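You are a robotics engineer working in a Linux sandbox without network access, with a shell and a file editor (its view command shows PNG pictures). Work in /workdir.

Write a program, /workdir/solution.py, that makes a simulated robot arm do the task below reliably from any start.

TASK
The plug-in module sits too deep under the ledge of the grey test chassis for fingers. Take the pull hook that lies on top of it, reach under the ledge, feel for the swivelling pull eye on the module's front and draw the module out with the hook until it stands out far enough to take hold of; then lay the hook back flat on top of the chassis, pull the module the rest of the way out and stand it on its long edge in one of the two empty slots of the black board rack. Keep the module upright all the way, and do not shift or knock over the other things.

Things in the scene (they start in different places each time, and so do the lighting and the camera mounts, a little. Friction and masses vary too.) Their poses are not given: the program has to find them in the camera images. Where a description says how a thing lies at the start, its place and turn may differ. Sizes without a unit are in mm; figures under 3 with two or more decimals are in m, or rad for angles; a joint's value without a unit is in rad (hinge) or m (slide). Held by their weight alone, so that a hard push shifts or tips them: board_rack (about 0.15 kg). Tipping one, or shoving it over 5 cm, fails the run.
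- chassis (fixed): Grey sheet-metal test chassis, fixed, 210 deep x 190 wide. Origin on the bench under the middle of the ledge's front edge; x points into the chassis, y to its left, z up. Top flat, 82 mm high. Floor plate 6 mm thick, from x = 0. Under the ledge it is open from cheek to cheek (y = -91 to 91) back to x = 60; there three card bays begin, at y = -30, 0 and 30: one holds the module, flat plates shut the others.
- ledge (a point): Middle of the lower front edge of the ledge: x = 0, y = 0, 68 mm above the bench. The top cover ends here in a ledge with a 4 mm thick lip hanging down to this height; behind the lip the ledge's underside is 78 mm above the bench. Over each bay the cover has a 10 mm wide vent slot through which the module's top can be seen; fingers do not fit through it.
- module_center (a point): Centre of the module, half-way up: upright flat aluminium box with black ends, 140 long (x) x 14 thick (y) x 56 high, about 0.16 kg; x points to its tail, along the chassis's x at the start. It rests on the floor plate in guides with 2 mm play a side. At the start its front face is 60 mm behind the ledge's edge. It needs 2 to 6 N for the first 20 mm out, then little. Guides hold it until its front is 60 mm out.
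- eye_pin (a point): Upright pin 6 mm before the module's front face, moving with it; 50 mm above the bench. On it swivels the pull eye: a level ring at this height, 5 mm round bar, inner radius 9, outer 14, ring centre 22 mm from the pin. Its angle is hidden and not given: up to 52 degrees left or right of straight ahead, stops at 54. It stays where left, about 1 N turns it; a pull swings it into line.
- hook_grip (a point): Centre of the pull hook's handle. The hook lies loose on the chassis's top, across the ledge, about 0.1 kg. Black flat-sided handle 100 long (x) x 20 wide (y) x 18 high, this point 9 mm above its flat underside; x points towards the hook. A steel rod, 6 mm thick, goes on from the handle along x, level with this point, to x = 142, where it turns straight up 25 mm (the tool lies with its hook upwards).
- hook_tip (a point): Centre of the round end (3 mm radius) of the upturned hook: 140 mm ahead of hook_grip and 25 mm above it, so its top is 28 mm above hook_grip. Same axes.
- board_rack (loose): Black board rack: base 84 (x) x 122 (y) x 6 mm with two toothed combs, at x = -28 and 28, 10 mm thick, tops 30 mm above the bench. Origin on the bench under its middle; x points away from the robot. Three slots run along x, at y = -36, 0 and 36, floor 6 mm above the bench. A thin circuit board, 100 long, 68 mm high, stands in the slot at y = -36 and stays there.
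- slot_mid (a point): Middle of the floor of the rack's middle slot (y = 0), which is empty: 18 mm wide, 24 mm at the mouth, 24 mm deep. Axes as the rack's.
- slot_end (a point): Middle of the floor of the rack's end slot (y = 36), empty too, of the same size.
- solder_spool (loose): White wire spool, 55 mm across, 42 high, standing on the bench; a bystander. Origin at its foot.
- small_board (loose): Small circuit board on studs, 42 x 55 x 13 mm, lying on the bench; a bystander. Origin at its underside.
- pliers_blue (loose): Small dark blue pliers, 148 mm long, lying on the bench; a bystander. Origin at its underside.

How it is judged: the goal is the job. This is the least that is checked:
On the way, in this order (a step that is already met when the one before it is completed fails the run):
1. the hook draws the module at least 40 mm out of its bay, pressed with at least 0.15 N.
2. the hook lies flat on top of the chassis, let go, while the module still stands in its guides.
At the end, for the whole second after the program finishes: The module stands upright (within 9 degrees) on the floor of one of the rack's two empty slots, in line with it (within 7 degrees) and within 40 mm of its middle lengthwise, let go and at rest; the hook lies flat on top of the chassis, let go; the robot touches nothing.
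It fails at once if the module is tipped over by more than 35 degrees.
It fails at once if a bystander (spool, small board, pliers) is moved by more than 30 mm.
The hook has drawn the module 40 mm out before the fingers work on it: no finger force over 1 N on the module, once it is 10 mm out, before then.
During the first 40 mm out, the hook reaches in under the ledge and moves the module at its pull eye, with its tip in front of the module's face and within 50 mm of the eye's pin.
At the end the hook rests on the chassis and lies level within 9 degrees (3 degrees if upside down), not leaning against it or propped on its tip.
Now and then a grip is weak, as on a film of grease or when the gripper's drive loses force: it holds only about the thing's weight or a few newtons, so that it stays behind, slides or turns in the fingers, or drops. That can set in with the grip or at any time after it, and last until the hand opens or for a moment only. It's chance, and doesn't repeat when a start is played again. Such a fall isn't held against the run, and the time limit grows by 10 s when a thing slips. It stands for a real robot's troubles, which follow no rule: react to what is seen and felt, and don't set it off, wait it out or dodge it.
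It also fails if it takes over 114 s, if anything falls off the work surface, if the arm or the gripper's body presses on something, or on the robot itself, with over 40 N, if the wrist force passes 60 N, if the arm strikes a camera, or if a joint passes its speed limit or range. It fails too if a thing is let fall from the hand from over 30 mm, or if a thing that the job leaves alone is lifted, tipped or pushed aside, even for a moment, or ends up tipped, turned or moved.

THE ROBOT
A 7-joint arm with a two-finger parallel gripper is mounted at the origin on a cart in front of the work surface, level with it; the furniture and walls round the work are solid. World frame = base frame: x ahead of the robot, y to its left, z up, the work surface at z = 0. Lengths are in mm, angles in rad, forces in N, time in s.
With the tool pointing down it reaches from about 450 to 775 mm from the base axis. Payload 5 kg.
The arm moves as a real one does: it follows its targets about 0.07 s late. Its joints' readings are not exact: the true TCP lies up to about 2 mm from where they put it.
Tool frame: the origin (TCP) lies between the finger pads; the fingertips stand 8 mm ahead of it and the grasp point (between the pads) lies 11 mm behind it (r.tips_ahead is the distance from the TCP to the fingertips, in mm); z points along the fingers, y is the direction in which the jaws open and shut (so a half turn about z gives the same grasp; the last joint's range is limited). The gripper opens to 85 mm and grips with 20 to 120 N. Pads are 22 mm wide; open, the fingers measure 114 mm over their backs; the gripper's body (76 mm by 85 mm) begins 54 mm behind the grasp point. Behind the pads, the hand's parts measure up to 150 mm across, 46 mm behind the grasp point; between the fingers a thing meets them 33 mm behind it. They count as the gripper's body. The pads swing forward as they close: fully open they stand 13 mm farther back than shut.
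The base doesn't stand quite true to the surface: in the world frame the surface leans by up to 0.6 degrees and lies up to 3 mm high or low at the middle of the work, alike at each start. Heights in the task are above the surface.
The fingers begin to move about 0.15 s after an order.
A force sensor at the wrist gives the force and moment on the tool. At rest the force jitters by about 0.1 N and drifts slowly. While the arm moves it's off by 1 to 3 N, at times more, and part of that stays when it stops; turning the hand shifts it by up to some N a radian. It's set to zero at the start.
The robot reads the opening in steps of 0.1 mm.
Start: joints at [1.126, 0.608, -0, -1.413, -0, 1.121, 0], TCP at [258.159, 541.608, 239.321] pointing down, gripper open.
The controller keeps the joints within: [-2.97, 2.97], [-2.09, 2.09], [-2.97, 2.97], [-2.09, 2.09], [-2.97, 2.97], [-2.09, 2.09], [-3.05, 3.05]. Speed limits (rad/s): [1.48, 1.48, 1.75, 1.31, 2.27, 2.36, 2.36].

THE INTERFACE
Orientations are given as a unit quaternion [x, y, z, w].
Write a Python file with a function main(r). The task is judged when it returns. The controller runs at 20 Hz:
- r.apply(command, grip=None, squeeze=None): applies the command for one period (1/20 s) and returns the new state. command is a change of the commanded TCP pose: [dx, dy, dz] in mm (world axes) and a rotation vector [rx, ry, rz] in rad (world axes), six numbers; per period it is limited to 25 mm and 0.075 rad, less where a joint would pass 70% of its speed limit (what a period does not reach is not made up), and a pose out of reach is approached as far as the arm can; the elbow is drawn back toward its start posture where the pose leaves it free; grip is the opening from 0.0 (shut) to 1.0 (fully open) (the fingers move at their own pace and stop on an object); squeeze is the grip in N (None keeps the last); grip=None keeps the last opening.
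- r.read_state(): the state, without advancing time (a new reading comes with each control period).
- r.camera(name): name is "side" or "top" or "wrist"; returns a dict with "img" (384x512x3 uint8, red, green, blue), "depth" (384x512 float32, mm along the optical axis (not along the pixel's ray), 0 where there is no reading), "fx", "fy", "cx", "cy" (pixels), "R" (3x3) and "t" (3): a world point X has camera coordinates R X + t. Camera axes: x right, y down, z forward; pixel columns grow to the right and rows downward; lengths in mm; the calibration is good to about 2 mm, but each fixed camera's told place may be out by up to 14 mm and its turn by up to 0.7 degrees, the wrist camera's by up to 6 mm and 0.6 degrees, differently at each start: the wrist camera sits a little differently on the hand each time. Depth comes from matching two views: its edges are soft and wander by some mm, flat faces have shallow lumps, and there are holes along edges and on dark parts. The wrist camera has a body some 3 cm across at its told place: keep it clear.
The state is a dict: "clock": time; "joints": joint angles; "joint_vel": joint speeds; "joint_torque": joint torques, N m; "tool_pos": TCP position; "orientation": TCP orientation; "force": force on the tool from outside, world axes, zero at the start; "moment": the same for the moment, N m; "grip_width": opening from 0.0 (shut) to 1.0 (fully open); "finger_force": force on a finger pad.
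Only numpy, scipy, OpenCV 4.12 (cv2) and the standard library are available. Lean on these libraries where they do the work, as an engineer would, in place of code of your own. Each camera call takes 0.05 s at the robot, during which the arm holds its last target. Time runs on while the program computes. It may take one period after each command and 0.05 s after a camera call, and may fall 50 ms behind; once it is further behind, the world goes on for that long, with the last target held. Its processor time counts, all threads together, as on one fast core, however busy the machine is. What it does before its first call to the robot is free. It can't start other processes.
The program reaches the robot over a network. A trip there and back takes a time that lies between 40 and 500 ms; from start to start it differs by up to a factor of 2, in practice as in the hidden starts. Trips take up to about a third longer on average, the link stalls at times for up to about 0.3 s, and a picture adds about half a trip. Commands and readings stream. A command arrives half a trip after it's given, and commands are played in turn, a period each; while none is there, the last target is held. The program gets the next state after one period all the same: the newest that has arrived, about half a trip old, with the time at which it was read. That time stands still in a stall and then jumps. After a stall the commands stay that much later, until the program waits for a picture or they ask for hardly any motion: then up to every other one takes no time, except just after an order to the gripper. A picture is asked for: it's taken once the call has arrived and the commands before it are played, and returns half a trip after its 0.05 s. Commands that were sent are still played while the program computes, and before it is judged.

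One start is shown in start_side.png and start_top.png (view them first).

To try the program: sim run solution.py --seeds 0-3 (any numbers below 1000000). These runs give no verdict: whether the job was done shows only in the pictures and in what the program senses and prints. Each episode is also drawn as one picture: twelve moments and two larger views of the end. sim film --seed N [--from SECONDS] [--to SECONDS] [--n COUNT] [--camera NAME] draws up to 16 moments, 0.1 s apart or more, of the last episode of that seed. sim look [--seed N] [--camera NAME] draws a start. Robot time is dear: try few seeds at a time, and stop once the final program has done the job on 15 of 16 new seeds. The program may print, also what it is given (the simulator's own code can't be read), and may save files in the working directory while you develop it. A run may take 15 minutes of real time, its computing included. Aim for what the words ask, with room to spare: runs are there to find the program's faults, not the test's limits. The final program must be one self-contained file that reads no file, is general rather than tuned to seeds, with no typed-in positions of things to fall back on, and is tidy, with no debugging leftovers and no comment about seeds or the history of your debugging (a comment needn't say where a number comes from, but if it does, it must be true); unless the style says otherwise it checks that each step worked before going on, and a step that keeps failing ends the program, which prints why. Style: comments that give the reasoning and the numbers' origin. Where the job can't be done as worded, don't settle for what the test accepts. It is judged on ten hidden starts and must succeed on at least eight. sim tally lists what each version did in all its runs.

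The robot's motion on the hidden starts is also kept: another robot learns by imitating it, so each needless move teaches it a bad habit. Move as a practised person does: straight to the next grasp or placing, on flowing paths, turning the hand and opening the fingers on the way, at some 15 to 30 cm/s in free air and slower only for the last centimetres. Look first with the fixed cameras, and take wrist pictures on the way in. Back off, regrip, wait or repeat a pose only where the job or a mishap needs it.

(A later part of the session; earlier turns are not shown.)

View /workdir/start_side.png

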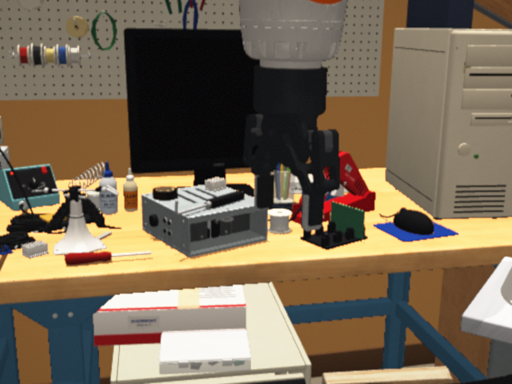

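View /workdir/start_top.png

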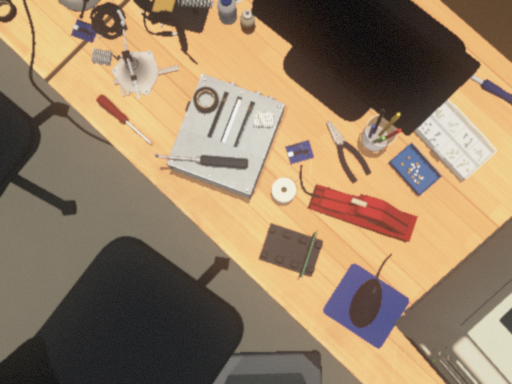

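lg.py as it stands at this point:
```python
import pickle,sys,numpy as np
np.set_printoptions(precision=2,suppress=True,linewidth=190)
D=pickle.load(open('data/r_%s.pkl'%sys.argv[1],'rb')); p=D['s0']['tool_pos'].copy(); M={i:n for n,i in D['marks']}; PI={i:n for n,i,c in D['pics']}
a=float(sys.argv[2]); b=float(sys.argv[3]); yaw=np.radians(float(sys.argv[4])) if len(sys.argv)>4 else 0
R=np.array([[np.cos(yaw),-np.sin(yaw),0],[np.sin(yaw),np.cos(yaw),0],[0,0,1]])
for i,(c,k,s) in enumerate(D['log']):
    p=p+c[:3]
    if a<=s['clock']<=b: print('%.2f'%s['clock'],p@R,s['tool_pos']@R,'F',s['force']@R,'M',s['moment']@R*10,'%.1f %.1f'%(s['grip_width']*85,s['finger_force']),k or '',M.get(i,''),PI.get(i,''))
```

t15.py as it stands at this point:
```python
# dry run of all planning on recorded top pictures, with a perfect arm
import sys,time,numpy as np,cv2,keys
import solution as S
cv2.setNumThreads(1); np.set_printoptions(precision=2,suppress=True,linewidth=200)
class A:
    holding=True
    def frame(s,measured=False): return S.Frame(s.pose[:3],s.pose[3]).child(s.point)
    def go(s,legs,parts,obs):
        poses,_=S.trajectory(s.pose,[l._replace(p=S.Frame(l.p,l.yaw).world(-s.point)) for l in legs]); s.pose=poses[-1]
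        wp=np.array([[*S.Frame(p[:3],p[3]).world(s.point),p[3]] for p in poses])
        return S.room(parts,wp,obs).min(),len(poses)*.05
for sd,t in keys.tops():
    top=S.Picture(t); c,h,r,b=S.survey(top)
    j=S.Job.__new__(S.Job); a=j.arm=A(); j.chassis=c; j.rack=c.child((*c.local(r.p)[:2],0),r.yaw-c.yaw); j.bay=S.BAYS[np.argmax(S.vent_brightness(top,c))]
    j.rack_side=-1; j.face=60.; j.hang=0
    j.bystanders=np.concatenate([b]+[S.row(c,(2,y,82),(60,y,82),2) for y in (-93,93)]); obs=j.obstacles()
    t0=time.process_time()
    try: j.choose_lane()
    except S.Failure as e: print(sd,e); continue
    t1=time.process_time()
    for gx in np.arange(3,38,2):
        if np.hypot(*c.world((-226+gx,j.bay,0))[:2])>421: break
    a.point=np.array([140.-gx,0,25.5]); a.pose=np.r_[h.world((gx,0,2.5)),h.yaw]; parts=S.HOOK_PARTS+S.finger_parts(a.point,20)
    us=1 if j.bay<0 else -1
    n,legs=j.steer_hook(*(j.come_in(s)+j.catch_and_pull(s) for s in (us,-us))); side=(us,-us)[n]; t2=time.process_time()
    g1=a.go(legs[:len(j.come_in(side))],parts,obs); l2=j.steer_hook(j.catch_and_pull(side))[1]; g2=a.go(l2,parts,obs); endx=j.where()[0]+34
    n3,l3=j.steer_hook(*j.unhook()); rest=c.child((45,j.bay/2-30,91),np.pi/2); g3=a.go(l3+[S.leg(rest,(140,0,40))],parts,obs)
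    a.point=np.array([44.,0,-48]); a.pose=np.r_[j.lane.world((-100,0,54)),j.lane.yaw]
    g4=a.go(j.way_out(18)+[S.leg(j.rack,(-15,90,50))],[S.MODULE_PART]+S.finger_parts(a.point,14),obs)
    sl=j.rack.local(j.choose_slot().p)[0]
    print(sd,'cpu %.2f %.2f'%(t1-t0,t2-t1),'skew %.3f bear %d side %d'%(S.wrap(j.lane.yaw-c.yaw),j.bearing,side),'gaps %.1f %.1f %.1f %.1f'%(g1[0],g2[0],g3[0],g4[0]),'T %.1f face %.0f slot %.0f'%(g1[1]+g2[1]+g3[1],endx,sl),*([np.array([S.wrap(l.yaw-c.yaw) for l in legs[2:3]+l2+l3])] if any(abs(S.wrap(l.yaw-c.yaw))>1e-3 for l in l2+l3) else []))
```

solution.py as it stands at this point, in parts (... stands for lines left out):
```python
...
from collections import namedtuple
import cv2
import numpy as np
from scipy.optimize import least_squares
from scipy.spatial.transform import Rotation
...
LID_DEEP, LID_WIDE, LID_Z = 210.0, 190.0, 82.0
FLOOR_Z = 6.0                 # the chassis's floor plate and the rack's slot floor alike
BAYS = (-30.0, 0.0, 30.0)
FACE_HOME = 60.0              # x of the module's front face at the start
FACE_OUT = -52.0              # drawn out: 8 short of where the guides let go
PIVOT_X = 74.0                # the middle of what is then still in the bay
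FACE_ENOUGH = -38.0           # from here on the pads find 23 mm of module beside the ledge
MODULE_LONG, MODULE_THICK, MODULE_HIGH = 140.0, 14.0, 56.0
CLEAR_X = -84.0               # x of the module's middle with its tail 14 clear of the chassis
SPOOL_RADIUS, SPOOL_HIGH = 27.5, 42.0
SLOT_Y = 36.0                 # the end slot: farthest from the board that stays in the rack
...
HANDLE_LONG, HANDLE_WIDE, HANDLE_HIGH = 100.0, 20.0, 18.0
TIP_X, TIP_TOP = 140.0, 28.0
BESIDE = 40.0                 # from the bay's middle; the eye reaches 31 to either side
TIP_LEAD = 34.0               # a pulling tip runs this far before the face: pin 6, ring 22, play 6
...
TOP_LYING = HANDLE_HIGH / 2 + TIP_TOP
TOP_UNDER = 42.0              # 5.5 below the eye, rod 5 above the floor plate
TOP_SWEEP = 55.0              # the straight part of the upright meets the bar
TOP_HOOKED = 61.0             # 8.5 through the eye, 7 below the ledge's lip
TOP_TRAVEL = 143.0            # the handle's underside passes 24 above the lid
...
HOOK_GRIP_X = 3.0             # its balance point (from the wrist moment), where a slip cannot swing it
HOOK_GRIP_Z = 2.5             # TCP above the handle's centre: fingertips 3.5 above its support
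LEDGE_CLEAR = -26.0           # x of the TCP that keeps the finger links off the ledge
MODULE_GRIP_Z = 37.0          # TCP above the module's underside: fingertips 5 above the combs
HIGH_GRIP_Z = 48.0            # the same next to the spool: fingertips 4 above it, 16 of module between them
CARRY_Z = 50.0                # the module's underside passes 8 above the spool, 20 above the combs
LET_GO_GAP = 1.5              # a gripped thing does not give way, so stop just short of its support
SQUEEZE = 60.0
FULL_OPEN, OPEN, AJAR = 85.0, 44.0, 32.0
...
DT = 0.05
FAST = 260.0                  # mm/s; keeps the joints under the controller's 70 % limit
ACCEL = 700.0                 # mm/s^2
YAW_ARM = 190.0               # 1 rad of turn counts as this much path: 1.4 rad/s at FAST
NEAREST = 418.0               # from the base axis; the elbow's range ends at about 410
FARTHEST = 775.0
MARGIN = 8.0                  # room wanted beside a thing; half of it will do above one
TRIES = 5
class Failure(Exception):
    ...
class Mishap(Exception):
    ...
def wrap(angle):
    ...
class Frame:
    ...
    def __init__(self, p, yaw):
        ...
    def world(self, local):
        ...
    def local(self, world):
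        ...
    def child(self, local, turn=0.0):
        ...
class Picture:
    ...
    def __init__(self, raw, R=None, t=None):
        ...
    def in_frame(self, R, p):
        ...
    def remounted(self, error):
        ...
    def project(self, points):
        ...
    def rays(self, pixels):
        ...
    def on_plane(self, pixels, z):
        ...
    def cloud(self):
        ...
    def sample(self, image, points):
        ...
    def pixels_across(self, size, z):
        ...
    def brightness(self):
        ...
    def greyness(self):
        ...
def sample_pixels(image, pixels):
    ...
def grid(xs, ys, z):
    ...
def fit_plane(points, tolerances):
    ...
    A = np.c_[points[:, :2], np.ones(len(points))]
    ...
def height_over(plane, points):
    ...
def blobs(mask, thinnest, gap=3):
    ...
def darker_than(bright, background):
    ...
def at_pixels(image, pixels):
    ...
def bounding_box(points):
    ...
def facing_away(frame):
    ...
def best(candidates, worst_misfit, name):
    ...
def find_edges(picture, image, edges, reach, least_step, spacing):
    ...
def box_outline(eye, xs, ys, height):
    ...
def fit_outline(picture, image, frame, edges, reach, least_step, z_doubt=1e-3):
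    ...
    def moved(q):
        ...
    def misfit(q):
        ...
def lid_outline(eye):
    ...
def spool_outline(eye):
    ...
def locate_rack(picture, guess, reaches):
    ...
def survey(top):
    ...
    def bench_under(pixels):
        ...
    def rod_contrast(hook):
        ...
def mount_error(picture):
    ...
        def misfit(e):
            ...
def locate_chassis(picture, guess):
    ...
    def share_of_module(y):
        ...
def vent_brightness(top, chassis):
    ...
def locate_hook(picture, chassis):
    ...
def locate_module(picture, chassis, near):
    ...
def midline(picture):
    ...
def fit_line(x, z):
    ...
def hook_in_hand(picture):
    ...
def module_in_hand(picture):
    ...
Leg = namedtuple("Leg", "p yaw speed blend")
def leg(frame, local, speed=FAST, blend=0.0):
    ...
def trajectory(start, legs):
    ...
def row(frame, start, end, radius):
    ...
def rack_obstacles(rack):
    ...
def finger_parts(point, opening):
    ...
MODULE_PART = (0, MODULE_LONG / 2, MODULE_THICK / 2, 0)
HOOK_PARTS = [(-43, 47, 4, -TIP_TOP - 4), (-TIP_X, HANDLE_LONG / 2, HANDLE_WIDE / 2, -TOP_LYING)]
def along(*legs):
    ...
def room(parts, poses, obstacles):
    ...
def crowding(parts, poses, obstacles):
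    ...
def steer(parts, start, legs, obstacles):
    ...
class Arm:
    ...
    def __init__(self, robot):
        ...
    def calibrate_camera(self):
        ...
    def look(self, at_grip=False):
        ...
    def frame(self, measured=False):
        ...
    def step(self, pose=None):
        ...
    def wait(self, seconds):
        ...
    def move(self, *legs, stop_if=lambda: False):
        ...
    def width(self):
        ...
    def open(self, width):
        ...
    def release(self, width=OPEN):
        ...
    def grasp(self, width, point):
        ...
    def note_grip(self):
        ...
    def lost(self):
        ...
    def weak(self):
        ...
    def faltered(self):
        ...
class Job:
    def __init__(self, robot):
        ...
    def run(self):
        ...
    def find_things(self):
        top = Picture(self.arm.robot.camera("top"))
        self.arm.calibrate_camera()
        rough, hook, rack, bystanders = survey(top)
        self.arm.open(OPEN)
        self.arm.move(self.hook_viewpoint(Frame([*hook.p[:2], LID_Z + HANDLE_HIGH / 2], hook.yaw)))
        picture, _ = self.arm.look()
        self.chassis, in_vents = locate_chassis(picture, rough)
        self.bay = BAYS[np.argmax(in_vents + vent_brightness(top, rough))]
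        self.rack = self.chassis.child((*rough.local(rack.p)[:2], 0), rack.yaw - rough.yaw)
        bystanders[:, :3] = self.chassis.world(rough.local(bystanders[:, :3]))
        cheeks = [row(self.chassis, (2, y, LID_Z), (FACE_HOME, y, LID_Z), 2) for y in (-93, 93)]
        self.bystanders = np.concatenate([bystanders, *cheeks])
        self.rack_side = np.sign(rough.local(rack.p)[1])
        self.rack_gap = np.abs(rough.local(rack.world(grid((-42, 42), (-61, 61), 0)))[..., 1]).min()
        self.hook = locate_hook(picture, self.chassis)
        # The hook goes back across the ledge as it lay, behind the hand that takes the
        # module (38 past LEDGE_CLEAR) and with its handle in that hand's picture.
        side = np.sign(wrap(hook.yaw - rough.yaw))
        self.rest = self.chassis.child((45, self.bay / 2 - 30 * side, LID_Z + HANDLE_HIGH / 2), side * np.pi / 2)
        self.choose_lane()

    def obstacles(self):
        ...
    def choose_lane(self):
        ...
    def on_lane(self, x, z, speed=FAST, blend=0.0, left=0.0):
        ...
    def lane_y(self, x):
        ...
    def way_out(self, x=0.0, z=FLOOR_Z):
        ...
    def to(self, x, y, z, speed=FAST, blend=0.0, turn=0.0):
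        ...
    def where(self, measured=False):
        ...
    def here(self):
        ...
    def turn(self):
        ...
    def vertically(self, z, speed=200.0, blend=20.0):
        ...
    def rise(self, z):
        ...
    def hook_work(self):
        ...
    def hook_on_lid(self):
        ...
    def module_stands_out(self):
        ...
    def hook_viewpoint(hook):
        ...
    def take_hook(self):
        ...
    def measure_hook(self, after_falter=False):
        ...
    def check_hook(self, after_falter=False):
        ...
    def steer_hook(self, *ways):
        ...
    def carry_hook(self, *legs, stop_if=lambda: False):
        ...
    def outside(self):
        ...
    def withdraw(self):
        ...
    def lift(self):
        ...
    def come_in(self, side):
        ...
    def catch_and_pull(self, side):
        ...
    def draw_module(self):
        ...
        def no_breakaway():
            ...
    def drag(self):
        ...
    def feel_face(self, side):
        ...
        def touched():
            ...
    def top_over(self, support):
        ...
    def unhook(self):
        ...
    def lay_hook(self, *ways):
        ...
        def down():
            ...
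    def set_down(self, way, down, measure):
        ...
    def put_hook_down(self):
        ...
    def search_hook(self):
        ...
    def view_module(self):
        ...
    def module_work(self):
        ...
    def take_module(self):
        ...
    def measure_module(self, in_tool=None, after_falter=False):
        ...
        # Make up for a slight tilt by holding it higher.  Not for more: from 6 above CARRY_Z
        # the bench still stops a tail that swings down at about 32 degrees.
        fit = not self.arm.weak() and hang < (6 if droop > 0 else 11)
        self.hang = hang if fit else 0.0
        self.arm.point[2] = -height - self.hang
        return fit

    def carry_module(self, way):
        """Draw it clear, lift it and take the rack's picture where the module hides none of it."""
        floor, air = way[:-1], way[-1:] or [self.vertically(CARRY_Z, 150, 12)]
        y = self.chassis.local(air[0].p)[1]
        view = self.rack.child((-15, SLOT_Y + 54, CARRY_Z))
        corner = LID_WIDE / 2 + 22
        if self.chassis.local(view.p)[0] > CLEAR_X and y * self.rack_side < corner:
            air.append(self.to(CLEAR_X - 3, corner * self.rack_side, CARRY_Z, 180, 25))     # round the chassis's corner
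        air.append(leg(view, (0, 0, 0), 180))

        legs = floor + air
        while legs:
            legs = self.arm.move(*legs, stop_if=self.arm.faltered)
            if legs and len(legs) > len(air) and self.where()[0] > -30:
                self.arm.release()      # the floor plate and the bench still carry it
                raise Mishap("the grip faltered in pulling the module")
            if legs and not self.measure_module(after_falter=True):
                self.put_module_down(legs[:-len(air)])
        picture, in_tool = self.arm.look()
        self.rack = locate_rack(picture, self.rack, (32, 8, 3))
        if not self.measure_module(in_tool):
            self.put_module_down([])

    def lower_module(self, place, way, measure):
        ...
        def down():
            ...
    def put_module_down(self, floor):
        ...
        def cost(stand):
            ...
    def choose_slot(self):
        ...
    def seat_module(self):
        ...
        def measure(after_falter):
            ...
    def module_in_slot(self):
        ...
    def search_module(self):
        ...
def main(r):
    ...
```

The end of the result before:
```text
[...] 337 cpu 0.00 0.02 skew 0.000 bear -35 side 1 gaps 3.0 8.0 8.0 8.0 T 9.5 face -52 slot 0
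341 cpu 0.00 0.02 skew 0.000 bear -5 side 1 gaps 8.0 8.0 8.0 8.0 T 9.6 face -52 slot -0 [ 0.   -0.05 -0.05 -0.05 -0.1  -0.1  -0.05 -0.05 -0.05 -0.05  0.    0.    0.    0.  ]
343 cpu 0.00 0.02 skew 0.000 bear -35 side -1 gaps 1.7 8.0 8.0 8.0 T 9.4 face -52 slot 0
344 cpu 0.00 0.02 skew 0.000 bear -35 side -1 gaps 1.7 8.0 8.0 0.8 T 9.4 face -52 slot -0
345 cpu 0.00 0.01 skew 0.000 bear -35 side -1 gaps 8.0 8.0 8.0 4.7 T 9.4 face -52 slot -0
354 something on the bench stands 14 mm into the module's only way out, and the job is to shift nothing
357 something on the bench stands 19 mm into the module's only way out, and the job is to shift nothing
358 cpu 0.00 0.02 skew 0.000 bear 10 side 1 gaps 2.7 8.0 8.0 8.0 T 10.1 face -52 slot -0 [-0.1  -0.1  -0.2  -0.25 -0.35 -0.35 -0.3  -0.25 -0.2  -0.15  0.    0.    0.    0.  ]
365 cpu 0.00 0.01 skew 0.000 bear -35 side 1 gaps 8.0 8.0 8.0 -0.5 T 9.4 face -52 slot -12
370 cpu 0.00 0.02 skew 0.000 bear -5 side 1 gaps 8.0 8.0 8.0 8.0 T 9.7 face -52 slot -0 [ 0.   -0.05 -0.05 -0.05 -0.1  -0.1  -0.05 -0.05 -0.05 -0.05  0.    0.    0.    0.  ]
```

```bash
cd /workdir && python3 - <<'E'
s=open('solution.py').read()
a="cheeks = [row(self.chassis, (2, y, LID_Z), (FACE_HOME, y, LID_Z), 2) for y in (-93, 93)]"
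assert a in s
s=s.replace(a,"cheeks = [row(self.chassis, (2, y, LID_Z - 6), (FACE_HOME, y, LID_Z - 6), 2) for y in (-93, 93)]")
open('solution.py','w').write(s)
t=open('t15.py').read()
t=t.replace("(2,y,82),(60,y,82)","(2,y,76),(60,y,76)")
t=t.replace("g4=a.go(j.way_out(18)+[","cor=[j.to(-87,-117,50,180,25)] if c.local(j.rack.world((-15,90,0)))[0]>-84 else []\n    g4=a.go(j.way_out(18)+cor+[")
open('t15.py','w').write(t)
E
python3 t15.py | grep -v "8.0 8.0 8.0 8.0" | cut -c1-100
```

```text
209 cpu 0.00 0.01 skew 0.000 bear -35 side -1 gaps 8.0 8.0 8.0 -3.4 T 9.3 face -52 slot -2
220 cpu 0.00 0.04 skew 0.000 bear 10 side -1 gaps 8.0 -0.6 3.7 8.0 T 10.7 face -52 slot -0 [-0.5  -0
301 something on the bench stands 16 mm into the module's only way out, and the job is to shift noth
309 cpu 0.01 0.02 skew -0.070 bear 25 side 1 gaps 8.0 7.9 8.0 5.6 T 10.0 face -52 slot 0 [-0.1  -0.1
319 cpu 0.00 0.02 skew 0.000 bear -20 side 1 gaps 8.0 8.0 8.0 -3.1 T 9.6 face -52 slot 0
334 cpu 0.01 0.02 skew -0.070 bear 25 side 1 gaps 8.0 8.0 8.0 5.6 T 10.1 face -52 slot 0 [-0.1  -0.1
354 something on the bench stands 14 mm into the module's only way out, and the job is to shift noth
357 something on the bench stands 19 mm into the module's only way out, and the job is to shift noth
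365 cpu 0.00 0.01 skew 0.000 bear -35 side 1 gaps 8.0 8.0 8.0 0.5 T 9.4 face -52 slot -12
```

```bash
cd /workdir && python3 - <<'E'
s=open('solution.py').read()
def rep(a,b,n=1):
    global s
    assert s.count(a)==n,(a,s.count(a)); s=s.replace(a,b)
def span(a,b,new):
    global s
    i=s.index(a); j=s.index(b,i); s=s[:i]+new+s[j:]
span("    def carry_module(self, way):","        legs = floor + air",'''    def way_to_rack(self, start):
        """Legs in the air to beside the rack, where the module hides none of it from the camera.

        They go round the chassis's corner, or end farther from it, only if they must.
        """
        obstacles = np.r_[self.bystanders, row(self.chassis, (2, -93, LID_Z), (2, 93, LID_Z), 2)]
        corner = self.to(CLEAR_X - 3, (LID_WIDE / 2 + 22) * self.rack_side, CARRY_Z, 180, 25)
        over_slot = leg(self.rack, (0, SLOT_Y, CARRY_Z))
        ways = [[*detour, leg(self.rack, (x, SLOT_Y + 54, CARRY_Z), 180)]
                for x in (-15, -25, -35) for detour in ([], [corner])]
        return min(ways, key=lambda way: crowding([MODULE_PART], along(start, *way, over_slot), obstacles).max())

    def carry_module(self, way):
        """Draw it clear, lift it and take the rack's picture on the way in."""
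        floor, air = way[:-1], way[-1:] or [self.vertically(CARRY_Z, 150, 12)]
        air += self.way_to_rack(air[0])
''')
open('solution.py','w').write(s)
t=open('t15.py').read()
i=t.index("cor=["); k=t.index("\n    sl=")
t=t[:i]+"w=j.way_out(18); ar=j.way_to_rack(w[-1]); g4=a.go(w+ar,[S.MODULE_PART]+S.finger_parts(a.point,14),obs); g5=a.go([S.leg(j.rack,(0,36,50))],[S.MODULE_PART],obs); sd='%s %d %.0f %.0f'%(sd,len(ar),j.rack.local(ar[-1].p)[0],g5[0])"+t[k:]
open('t15.py','w').write(t)
E
python3 t15.py | grep -v "1 -15 8 .*8.0 8.0 8.0 8.0" | cut -c1-100; cat solution.py rec.py > run.py; sim run run.py --seeds 309,219
```

```text
0 2 -15 8 cpu 0.00 0.01 skew 0.000 bear -35 side 1 gaps 8.0 8.0 8.0 8.0 T 9.2 face -52 slot 0
1 2 -15 8 cpu 0.00 0.01 skew 0.000 bear -35 side -1 gaps 8.0 8.0 8.0 8.0 T 9.3 face -52 slot -0
4 2 -15 8 cpu 0.00 0.01 skew 0.000 bear -35 side -1 gaps 8.0 8.0 8.0 8.0 T 9.6 face -52 slot -10
6 2 -15 8 cpu 0.00 0.01 skew 0.000 bear -35 side 1 gaps 8.0 8.0 8.0 8.0 T 9.2 face -52 slot -10
8 2 -15 8 cpu 0.00 0.01 skew 0.000 bear -35 side 1 gaps 8.0 8.0 8.0 8.0 T 9.2 face -52 slot -0
100 2 -15 8 cpu 0.00 0.01 skew 0.000 bear -35 side 1 gaps 8.0 8.0 8.0 8.0 T 9.5 face -52 slot 0
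200 1 -15 8 cpu 0.00 0.01 skew 0.000 bear -35 side 1 gaps 8.0 8.0 8.0 7.8 T 9.3 face -52 slot -0
204 2 -15 8 cpu 0.00 0.01 skew 0.000 bear -35 side -1 gaps 8.0 8.0 8.0 8.0 T 9.4 face -52 slot -0
206 2 -15 8 cpu 0.00 0.01 skew 0.000 bear -35 side -1 gaps 8.0 8.0 8.0 8.0 T 9.3 face -52 slot 0
208 2 -15 8 cpu 0.00 0.02 skew 0.000 bear -35 side 1 gaps 8.0 8.0 8.0 8.0 T 9.6 face -52 slot -4
209 1 -35 8 cpu 0.00 0.01 skew 0.000 bear -35 side -1 gaps 8.0 8.0 8.0 8.0 T 9.3 face -52 slot -2
220 1 -15 8 cpu 0.00 0.04 skew 0.000 bear 10 side -1 gaps 8.0 -0.6 3.7 8.0 T 10.7 face -52 slot -0 [
301 something on the bench stands 16 mm into the module's only way out, and the job is to shift noth
309 1 -15 8 cpu 0.01 0.02 skew -0.070 bear 25 side 1 gaps 8.0 7.9 8.0 5.6 T 10.0 face -52 slot 0 [-0
319 1 -35 8 cpu 0.00 0.02 skew 0.000 bear -20 side 1 gaps 8.0 8.0 8.0 8.0 T 9.6 face -52 slot 0
334 1 -15 8 cpu 0.01 0.02 skew -0.070 bear 25 side 1 gaps 8.0 8.0 8.0 5.6 T 10.1 face -52 slot 0 [-0
344 2 -15 8 cpu 0.00 0.01 skew 0.000 bear -35 side -1 gaps 8.0 8.0 8.0 8.0 T 9.4 face -52 slot -0
345 2 -15 8 cpu 0.00 0.01 skew 0.000 bear -35 side -1 gaps 8.0 8.0 8.0 8.0 T 9.4 face -52 slot -0
354 something on the bench stands 14 mm into the module's only way out, and the job is to shift noth
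357 something on the bench stands 19 mm into the module's only way out, and the job is to shift noth
365 1 -35 8 cpu 0.00 0.01 skew 0.000 bear -35 side 1 gaps 8.0 8.0 8.0 8.0 T 9.4 face -52 slot -12
seed 309: stopped at 11.67 s: the force at the wrist passed 60 N (11.67 s, 0.07 s of it while the program computed)
  peaks (forces smoothed over 0.04 s; joint_speed as a share of its limit): {'wrist_N': 60.44, 'joint_speed': 0.5}
  printed:
    OVER
    log 142158 bay 30.0 rack@0.6=(504.4 -78.8 -2.1 | -23.26); chassis@4.0=((633.8 67.2 2.3 | -11.87), array([0.33, 0.19, 0.94])); hook@4.0=(651.0 42.8 93.3 | 70.07); hook_in_hand@8.2=[135.49  24.69  -0.  ]; hook_in_hand@9.9=[96.42 92.45 -0.7 ]; hook_in_hand@11.3=[116.42 -83.32   0.79]
seed 219: ran (26.02 s, 0.05 s of it while the program computed)
  peaks (forces smoothed over 0.04 s; joint_speed as a share of its limit): {'wrist_N': 6.55, 'joint_speed': 0.48}
  printed:
    done: the module stands in the rack and the hook lies on the chassis
    log 141795 bay 0.0 rack@0.7=(437.3 -34.7 -11.8 | -42.57); chassis@3.6=((582.3 83.2 2.2 | -5.04), array([0.43, 0.82, 0.09])); hook@3.6=(614.9 48.6 93.2 | 73.81); hook_in_hand@7.7=[101.16  25.63  -0.01]; hook_in_hand@12.3=[101.27  25.63  -0.01]; hook@18.2=(624.8 50.3 93.2 | 85.62); module@18.2=(601.0 84.5 7.7 | -6.21); rack@22.1=(442.5 -41.8 2.2 | -42.38); module_in_hand@22.1=[48.17  0.01]; module@24.6=(467.8 -15.2 7.0 | -42.42); END [ 0.69 36.65  4.81] -0.0
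seed 219 drawn, picture: /workdir/pics/film_97_219.png
seed 309 drawn, picture: /workdir/pics/film_97_309.png
2 run
```

```bash
cd /workdir && python3 lg.py 142158 8.1 12 -11.87; sim film --seed 309 --from 8.6 --to 11.6 --n 16 --camera wrist
```

View /workdir/pics/film_97_219.png

```text
8.28 [442.94 279.75  31.86] [442.04 279.71  31.79] F [ 0.1   0.29 -0.73] M [ 0.12  0.09 -0.11] 18.2 60.5   wrist
8.34 [445.51 279.75  31.89] [442.05 279.73  31.81] F [ 0.17  0.47 -0.61] M [ 0.08  0.02 -0.03] 18.2 60.5   
8.39 [449.79 279.74  31.93] [442.05 279.74  31.82] F [ 0.07  0.4  -0.81] M [0.02 0.   0.03] 18.2 60.5   
8.44 [455.78 279.73  32.  ] [442.05 279.74  31.83] F [ 0.18  0.38 -0.73] M [0.14 0.04 0.  ] 18.2 60.5   
8.48 [463.11 279.71  32.08] [442.05 279.74  31.83] F [ 0.09  0.34 -0.72] M [ 0.15  0.04 -0.03] 18.2 60.5   
8.54 [470.53 279.7   32.16] [442.31 279.8   31.81] F [-0.19  0.25 -0.82] M [-0.08  0.41 -0.01] 18.2 60.5   
8.59 [477.95 279.68  32.24] [443.73 279.79  31.83] F [-1.04  0.33 -0.35] M [ 0.08  0.83 -0.12] 18.2 60.5   
8.64 [485.38 279.67  32.32] [446.76 279.81  31.87] F [-1.35 -0.36 -0.82] M [0.08 0.79 0.01] 18.2 60.5   
8.69 [492.8  279.65  32.4 ] [451.52 279.82  31.92] F [-1.74  0.32 -1.17] M [0.07 0.71 0.01] 18.2 60.5   
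8.74 [500.19 279.64  32.48] [457.87 279.81  32.  ] F [-0.5   0.06 -1.75] M [ 0.09  0.56 -0.07] 18.2 60.5   
8.79 [506.48 279.62  32.55] [465.14 279.79  32.09] F [-0.36  0.29 -0.77] M [-0.1   0.19 -0.07] 18.2 60.5   
8.84 [511.03 279.43  32.6 ] [472.61 279.75  32.17] F [-0.43  0.58 -1.46] M [ 0.09  0.02 -0.  ] 18.2 60.5   
8.88 [513.66 278.37  32.63] [478.82 279.72  32.23] F [-0.23 -0.   -0.5 ] M [ 0.04  0.1  -0.  ] 18.2 60.5   
8.94 [514.72 276.47  32.65] [487.49 279.69  32.32] F [ 0.69 -0.15  0.42] M [-0.01  0.05 -0.02] 18.2 60.5   
8.99 [514.33 273.75  32.66] [494.91 279.67  32.4 ] F [-1.03  1.2  -0.03] M [ 0.14 -0.12  0.07] 18.2 60.5   
9.04 [513.32 271.07  32.66] [501.9  279.63  32.47] F [ 0.63  0.9  -1.08] M [ 0.11 -0.56 -0.  ] 18.2 60.5   
9.09 [512.3  268.4   32.66] [507.67 279.51  32.54] F [ 1.35  0.69 -0.61] M [ 0.06 -0.74 -0.05] 18.2 60.5   
9.14 [511.27 265.72  32.66] [509.89 278.96  32.18] F [-34.45   5.52   0.62] M [ 9.3  72.54  0.26] 18.2 60.6   
9.19 [510.25 263.05  32.66] [510.21 277.89  31.67] F [-45.48   8.48   0.31] M [15.96 91.85  3.03] 18.2 60.7   
9.24 [509.23 260.37  32.66] [510.16 276.11  31.46] F [-44.02  11.73   0.47] M [23.54 89.32  8.61] 18.2 61.3   
9.28 [508.21 257.7   32.66] [509.94 274.43  31.48] F [-39.21  14.24  -0.27] M [27.78 80.8  12.05] 18.2 62.0   
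9.34 [507.24 255.17  32.66] [509.62 271.79  31.71] F [-29.86  15.06  -0.74] M [30.6  61.86 15.47] 18.2 64.3   
9.39 [506.87 254.26  32.57] [509.39 269.26  31.95] F [-20.26  14.78  -0.09] M [29.95 45.23 15.66] 18.2 64.8   
9.44 [506.71 253.91  32.43] [509.71 266.06  32.26] F [ 0.44  3.37 -1.6 ] M [4.54 8.04 0.72] 18.2 60.8   
9.49 [506.7  253.97  32.28] [509.77 262.89  32.52] F [ 1.11 -0.46  0.06] M [-0.18 -0.3  -0.02] 18.2 60.8   
9.93 [506.7  253.97  32.28] [507.03 254.74  32.47] F [ 3.53  8.78 -0.73] M [16.46 -6.5  12.31] 18.2 62.4   wrist
9.98 [506.7  253.97  33.14] [507.03 254.74  32.47] F [ 3.54  8.88 -0.79] M [16.48 -6.46 12.36] 18.2 62.4  lay_hook 
10.03 [506.7  253.97  35.72] [507.02 254.74  32.47] F [ 3.4  9.  -0.8] M [16.42 -6.52 12.41] 18.2 62.4   
10.08 [506.7  253.97  40.02] [507.02 254.74  32.47] F [ 3.65  8.95 -0.77] M [16.46 -6.6  12.35] 18.2 62.4   
10.13 [506.7  253.97  46.04] [507.03 254.74  32.47] F [ 3.52  8.7  -0.67] M [16.4  -6.52 12.35] 18.2 62.4   
10.18 [506.7  253.97  53.77] [506.99 254.81  32.46] F [ 3.19  9.26 -0.88] M [17.   -5.87 12.55] 18.2 62.4   
10.23 [506.7  253.97  62.66] [506.94 254.76  32.69] F [ 3.73  9.17 -1.4 ] M [16.88 -6.47 12.61] 18.2 62.4   
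10.28 [506.7  253.97  71.58] [506.88 254.72  33.84] F [ 3.33  8.35 -2.57] M [16.56 -5.48 12.26] 18.2 62.2   
10.33 [506.7  253.97  80.5 ] [506.77 254.64  36.55] F [ 2.37  7.64 -3.63] M [15.95 -2.48 11.29] 18.2 61.6   
10.38 [506.7  253.97  89.42] [506.64 254.56  40.96] F [ 3.2   7.19 -4.57] M [15.97 -0.6  10.8 ] 18.2 61.3   
10.43 [506.7  253.97  98.34] [506.54 254.5   47.12] F [ 2.22  7.07 -5.96] M [15.9   1.95 10.23] 18.2 61.1   
10.48 [506.7  253.97 107.26] [506.49 254.45  54.87] F [ 1.48  7.97 -5.46] M [15.58  1.69  9.73] 18.2 61.1   
10.53 [506.7  253.97 116.19] [506.46 254.44  63.57] F [ 1.98  5.44 -7.97] M [9.23 2.18 5.21] 18.2 60.7   
10.58 [506.7  253.97 125.11] [506.49 254.29  72.48] F [ 0.55  3.91 -7.21] M [10.35  5.82  5.78] 18.2 60.1   
10.63 [506.7  253.97 134.03] [506.53 254.23  81.42] F [ 2.44  4.17 -7.75] M [10.13  4.5   5.29] 18.2 59.5   
10.68 [506.7  253.97 142.95] [506.56 254.21  90.35] F [ 2.67  3.28 -7.07] M [9.93 2.95 4.99] 18.2 59.1   
10.73 [506.7  253.97 149.19] [506.58 254.2   99.28] F [ 2.58  3.4  -8.83] M [9.75 1.23 4.76] 18.2 58.8   
10.78 [506.7  253.97 152.76] [506.44 254.18 108.13] F [-0.84  3.44 -7.5 ] M [8.97 5.19 4.16] 18.2 59.0   
10.83 [506.7  253.97 154.1 ] [506.33 254.21 117.01] F [ 0.21  3.86 -7.11] M [10.25  5.97  4.3 ] 18.2 59.0   
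11.28 [506.7  253.97 154.1 ] [508.75 253.57 153.85] F [ 34.09  -2.03 -33.18] M [ -3.03 -66.17   3.15] 18.1 64.5   wrist
11.33 [506.62 253.99 154.95] [508.73 253.51 153.82] F [ 33.91  -1.84 -32.52] M [ -2.47 -65.44   3.1 ] 18.1 64.6   
11.38 [506.38 254.04 157.49] [508.73 253.49 153.81] F [ 34.09  -1.96 -33.14] M [ -2.73 -65.76   3.13] 18.1 64.5   
11.43 [505.98 254.12 161.73] [508.73 253.49 153.81] F [ 34.41  -1.46 -33.36] M [ -1.76 -66.24   3.2 ] 18.1 64.5   
11.48 [505.42 254.23 167.66] [508.73 253.5  153.81] F [ 34.04  -1.73 -32.7 ] M [ -2.1  -65.72   3.43] 18.1 64.6   
11.53 [504.7  254.38 175.28] [508.69 253.54 153.83] F [ 34.37  -1.61 -33.39] M [ -1.36 -66.24   3.52] 18.1 64.6   
picture: /workdir/pics/part_2_309.png
```

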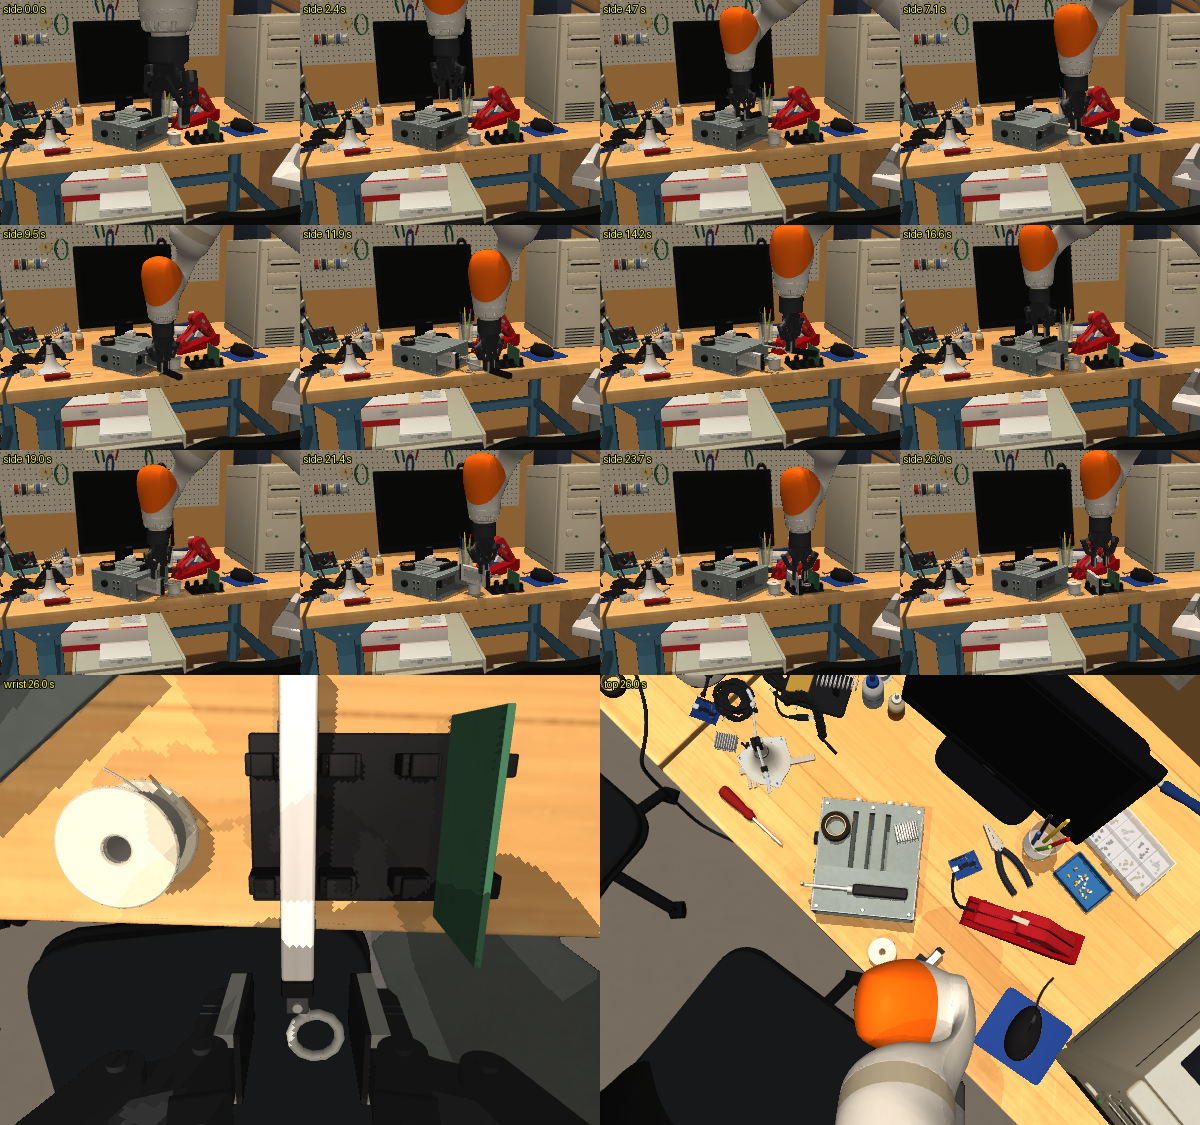

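View /workdir/pics/part_2_309.png

```bash
cd /workdir && python3 - <<'E'
import pickle,numpy as np,cv2,solution as S
from scipy.spatial.transform import Rotation
np.set_printoptions(precision=1,suppress=True)
D=pickle.load(open('data/r_142158.pkl','rb')); c=S.Frame((633.8,67.2,2.3),np.radians(-11.87))
for cmd,k,s in D['log']:
    if 8.9<s['clock']<9.6:
        R=Rotation.from_quat(s['orientation']).as_matrix(); tip=s['tool_pos']+R[:,0]*135.5+(0,0,24.7)
        print('%.2f'%s['clock'],c.local(tip),c.local(s['tool_pos']),s['force']@c.R,s['moment']@c.R*10)
w=[c for n,i,c in D['pics'] if n=='wrist']
cv2.imwrite('a.png',cv2.resize(np.hstack([w[2]['img'],w[3]['img']])[...,::-1],None,fx=1.8,fy=1.8))
E
sim look --seed 309 --camera side
```

View /workdir/a.png

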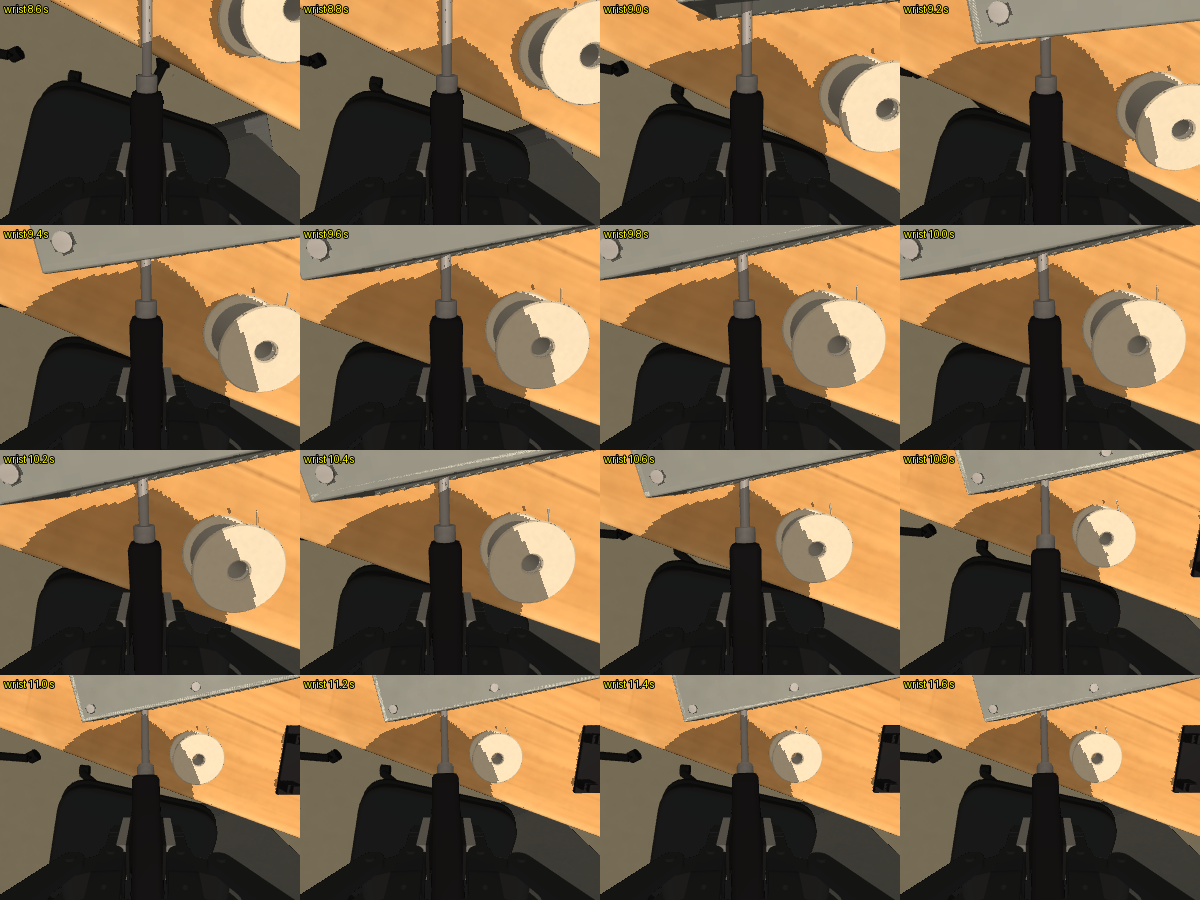

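```text
8.94 [15.9 70.  54.7] [-118.9   83.6   30. ] [ 0.7 -0.1  0.4] [-0.   0.1 -0. ]
8.99 [23.3 70.  54.8] [-111.5   83.5   30.1] [-1.   1.2 -0. ] [ 0.1 -0.1  0.1]
9.04 [30.3 70.  54.9] [-104.5   83.5   30.2] [ 0.6  0.9 -1.1] [ 0.1 -0.6 -0. ]
9.09 [36.1 69.8 55. ] [-98.8  83.4  30.2] [ 1.4  0.7 -0.6] [ 0.1 -0.7 -0.1]
9.14 [38.3 69.  54. ] [-96.5  82.8  29.9] [-34.4   5.5   0.6] [ 9.3 72.5  0.3]
9.19 [38.5 67.4 52.9] [-96.2  81.8  29.4] [-45.5   8.5   0.3] [16.  91.9  3. ]
9.24 [38.4 64.6 52.6] [-96.3  80.   29.2] [-44.   11.7   0.5] [23.5 89.3  8.6]
9.28 [38.  62.1 52.6] [-96.5  78.3  29.2] [-39.2  14.2  -0.3] [27.8 80.8 12. ]
9.34 [37.5 57.9 53.1] [-96.8  75.7  29.4] [-29.9  15.1  -0.7] [30.6 61.9 15.5]
9.39 [37.1 54.1 53.6] [-97.   73.1  29.7] [-20.3  14.8  -0.1] [30.  45.2 15.7]
9.44 [37.2 49.3 54.3] [-96.7  69.9  30. ] [ 0.4  3.4 -1.6] [4.5 8.  0.7]
9.49 [37.  44.6 54.8] [-96.7  66.8  30.2] [ 1.1 -0.5  0.1] [-0.2 -0.3 -0. ]
picture: /workdir/pics/look_74.png
```

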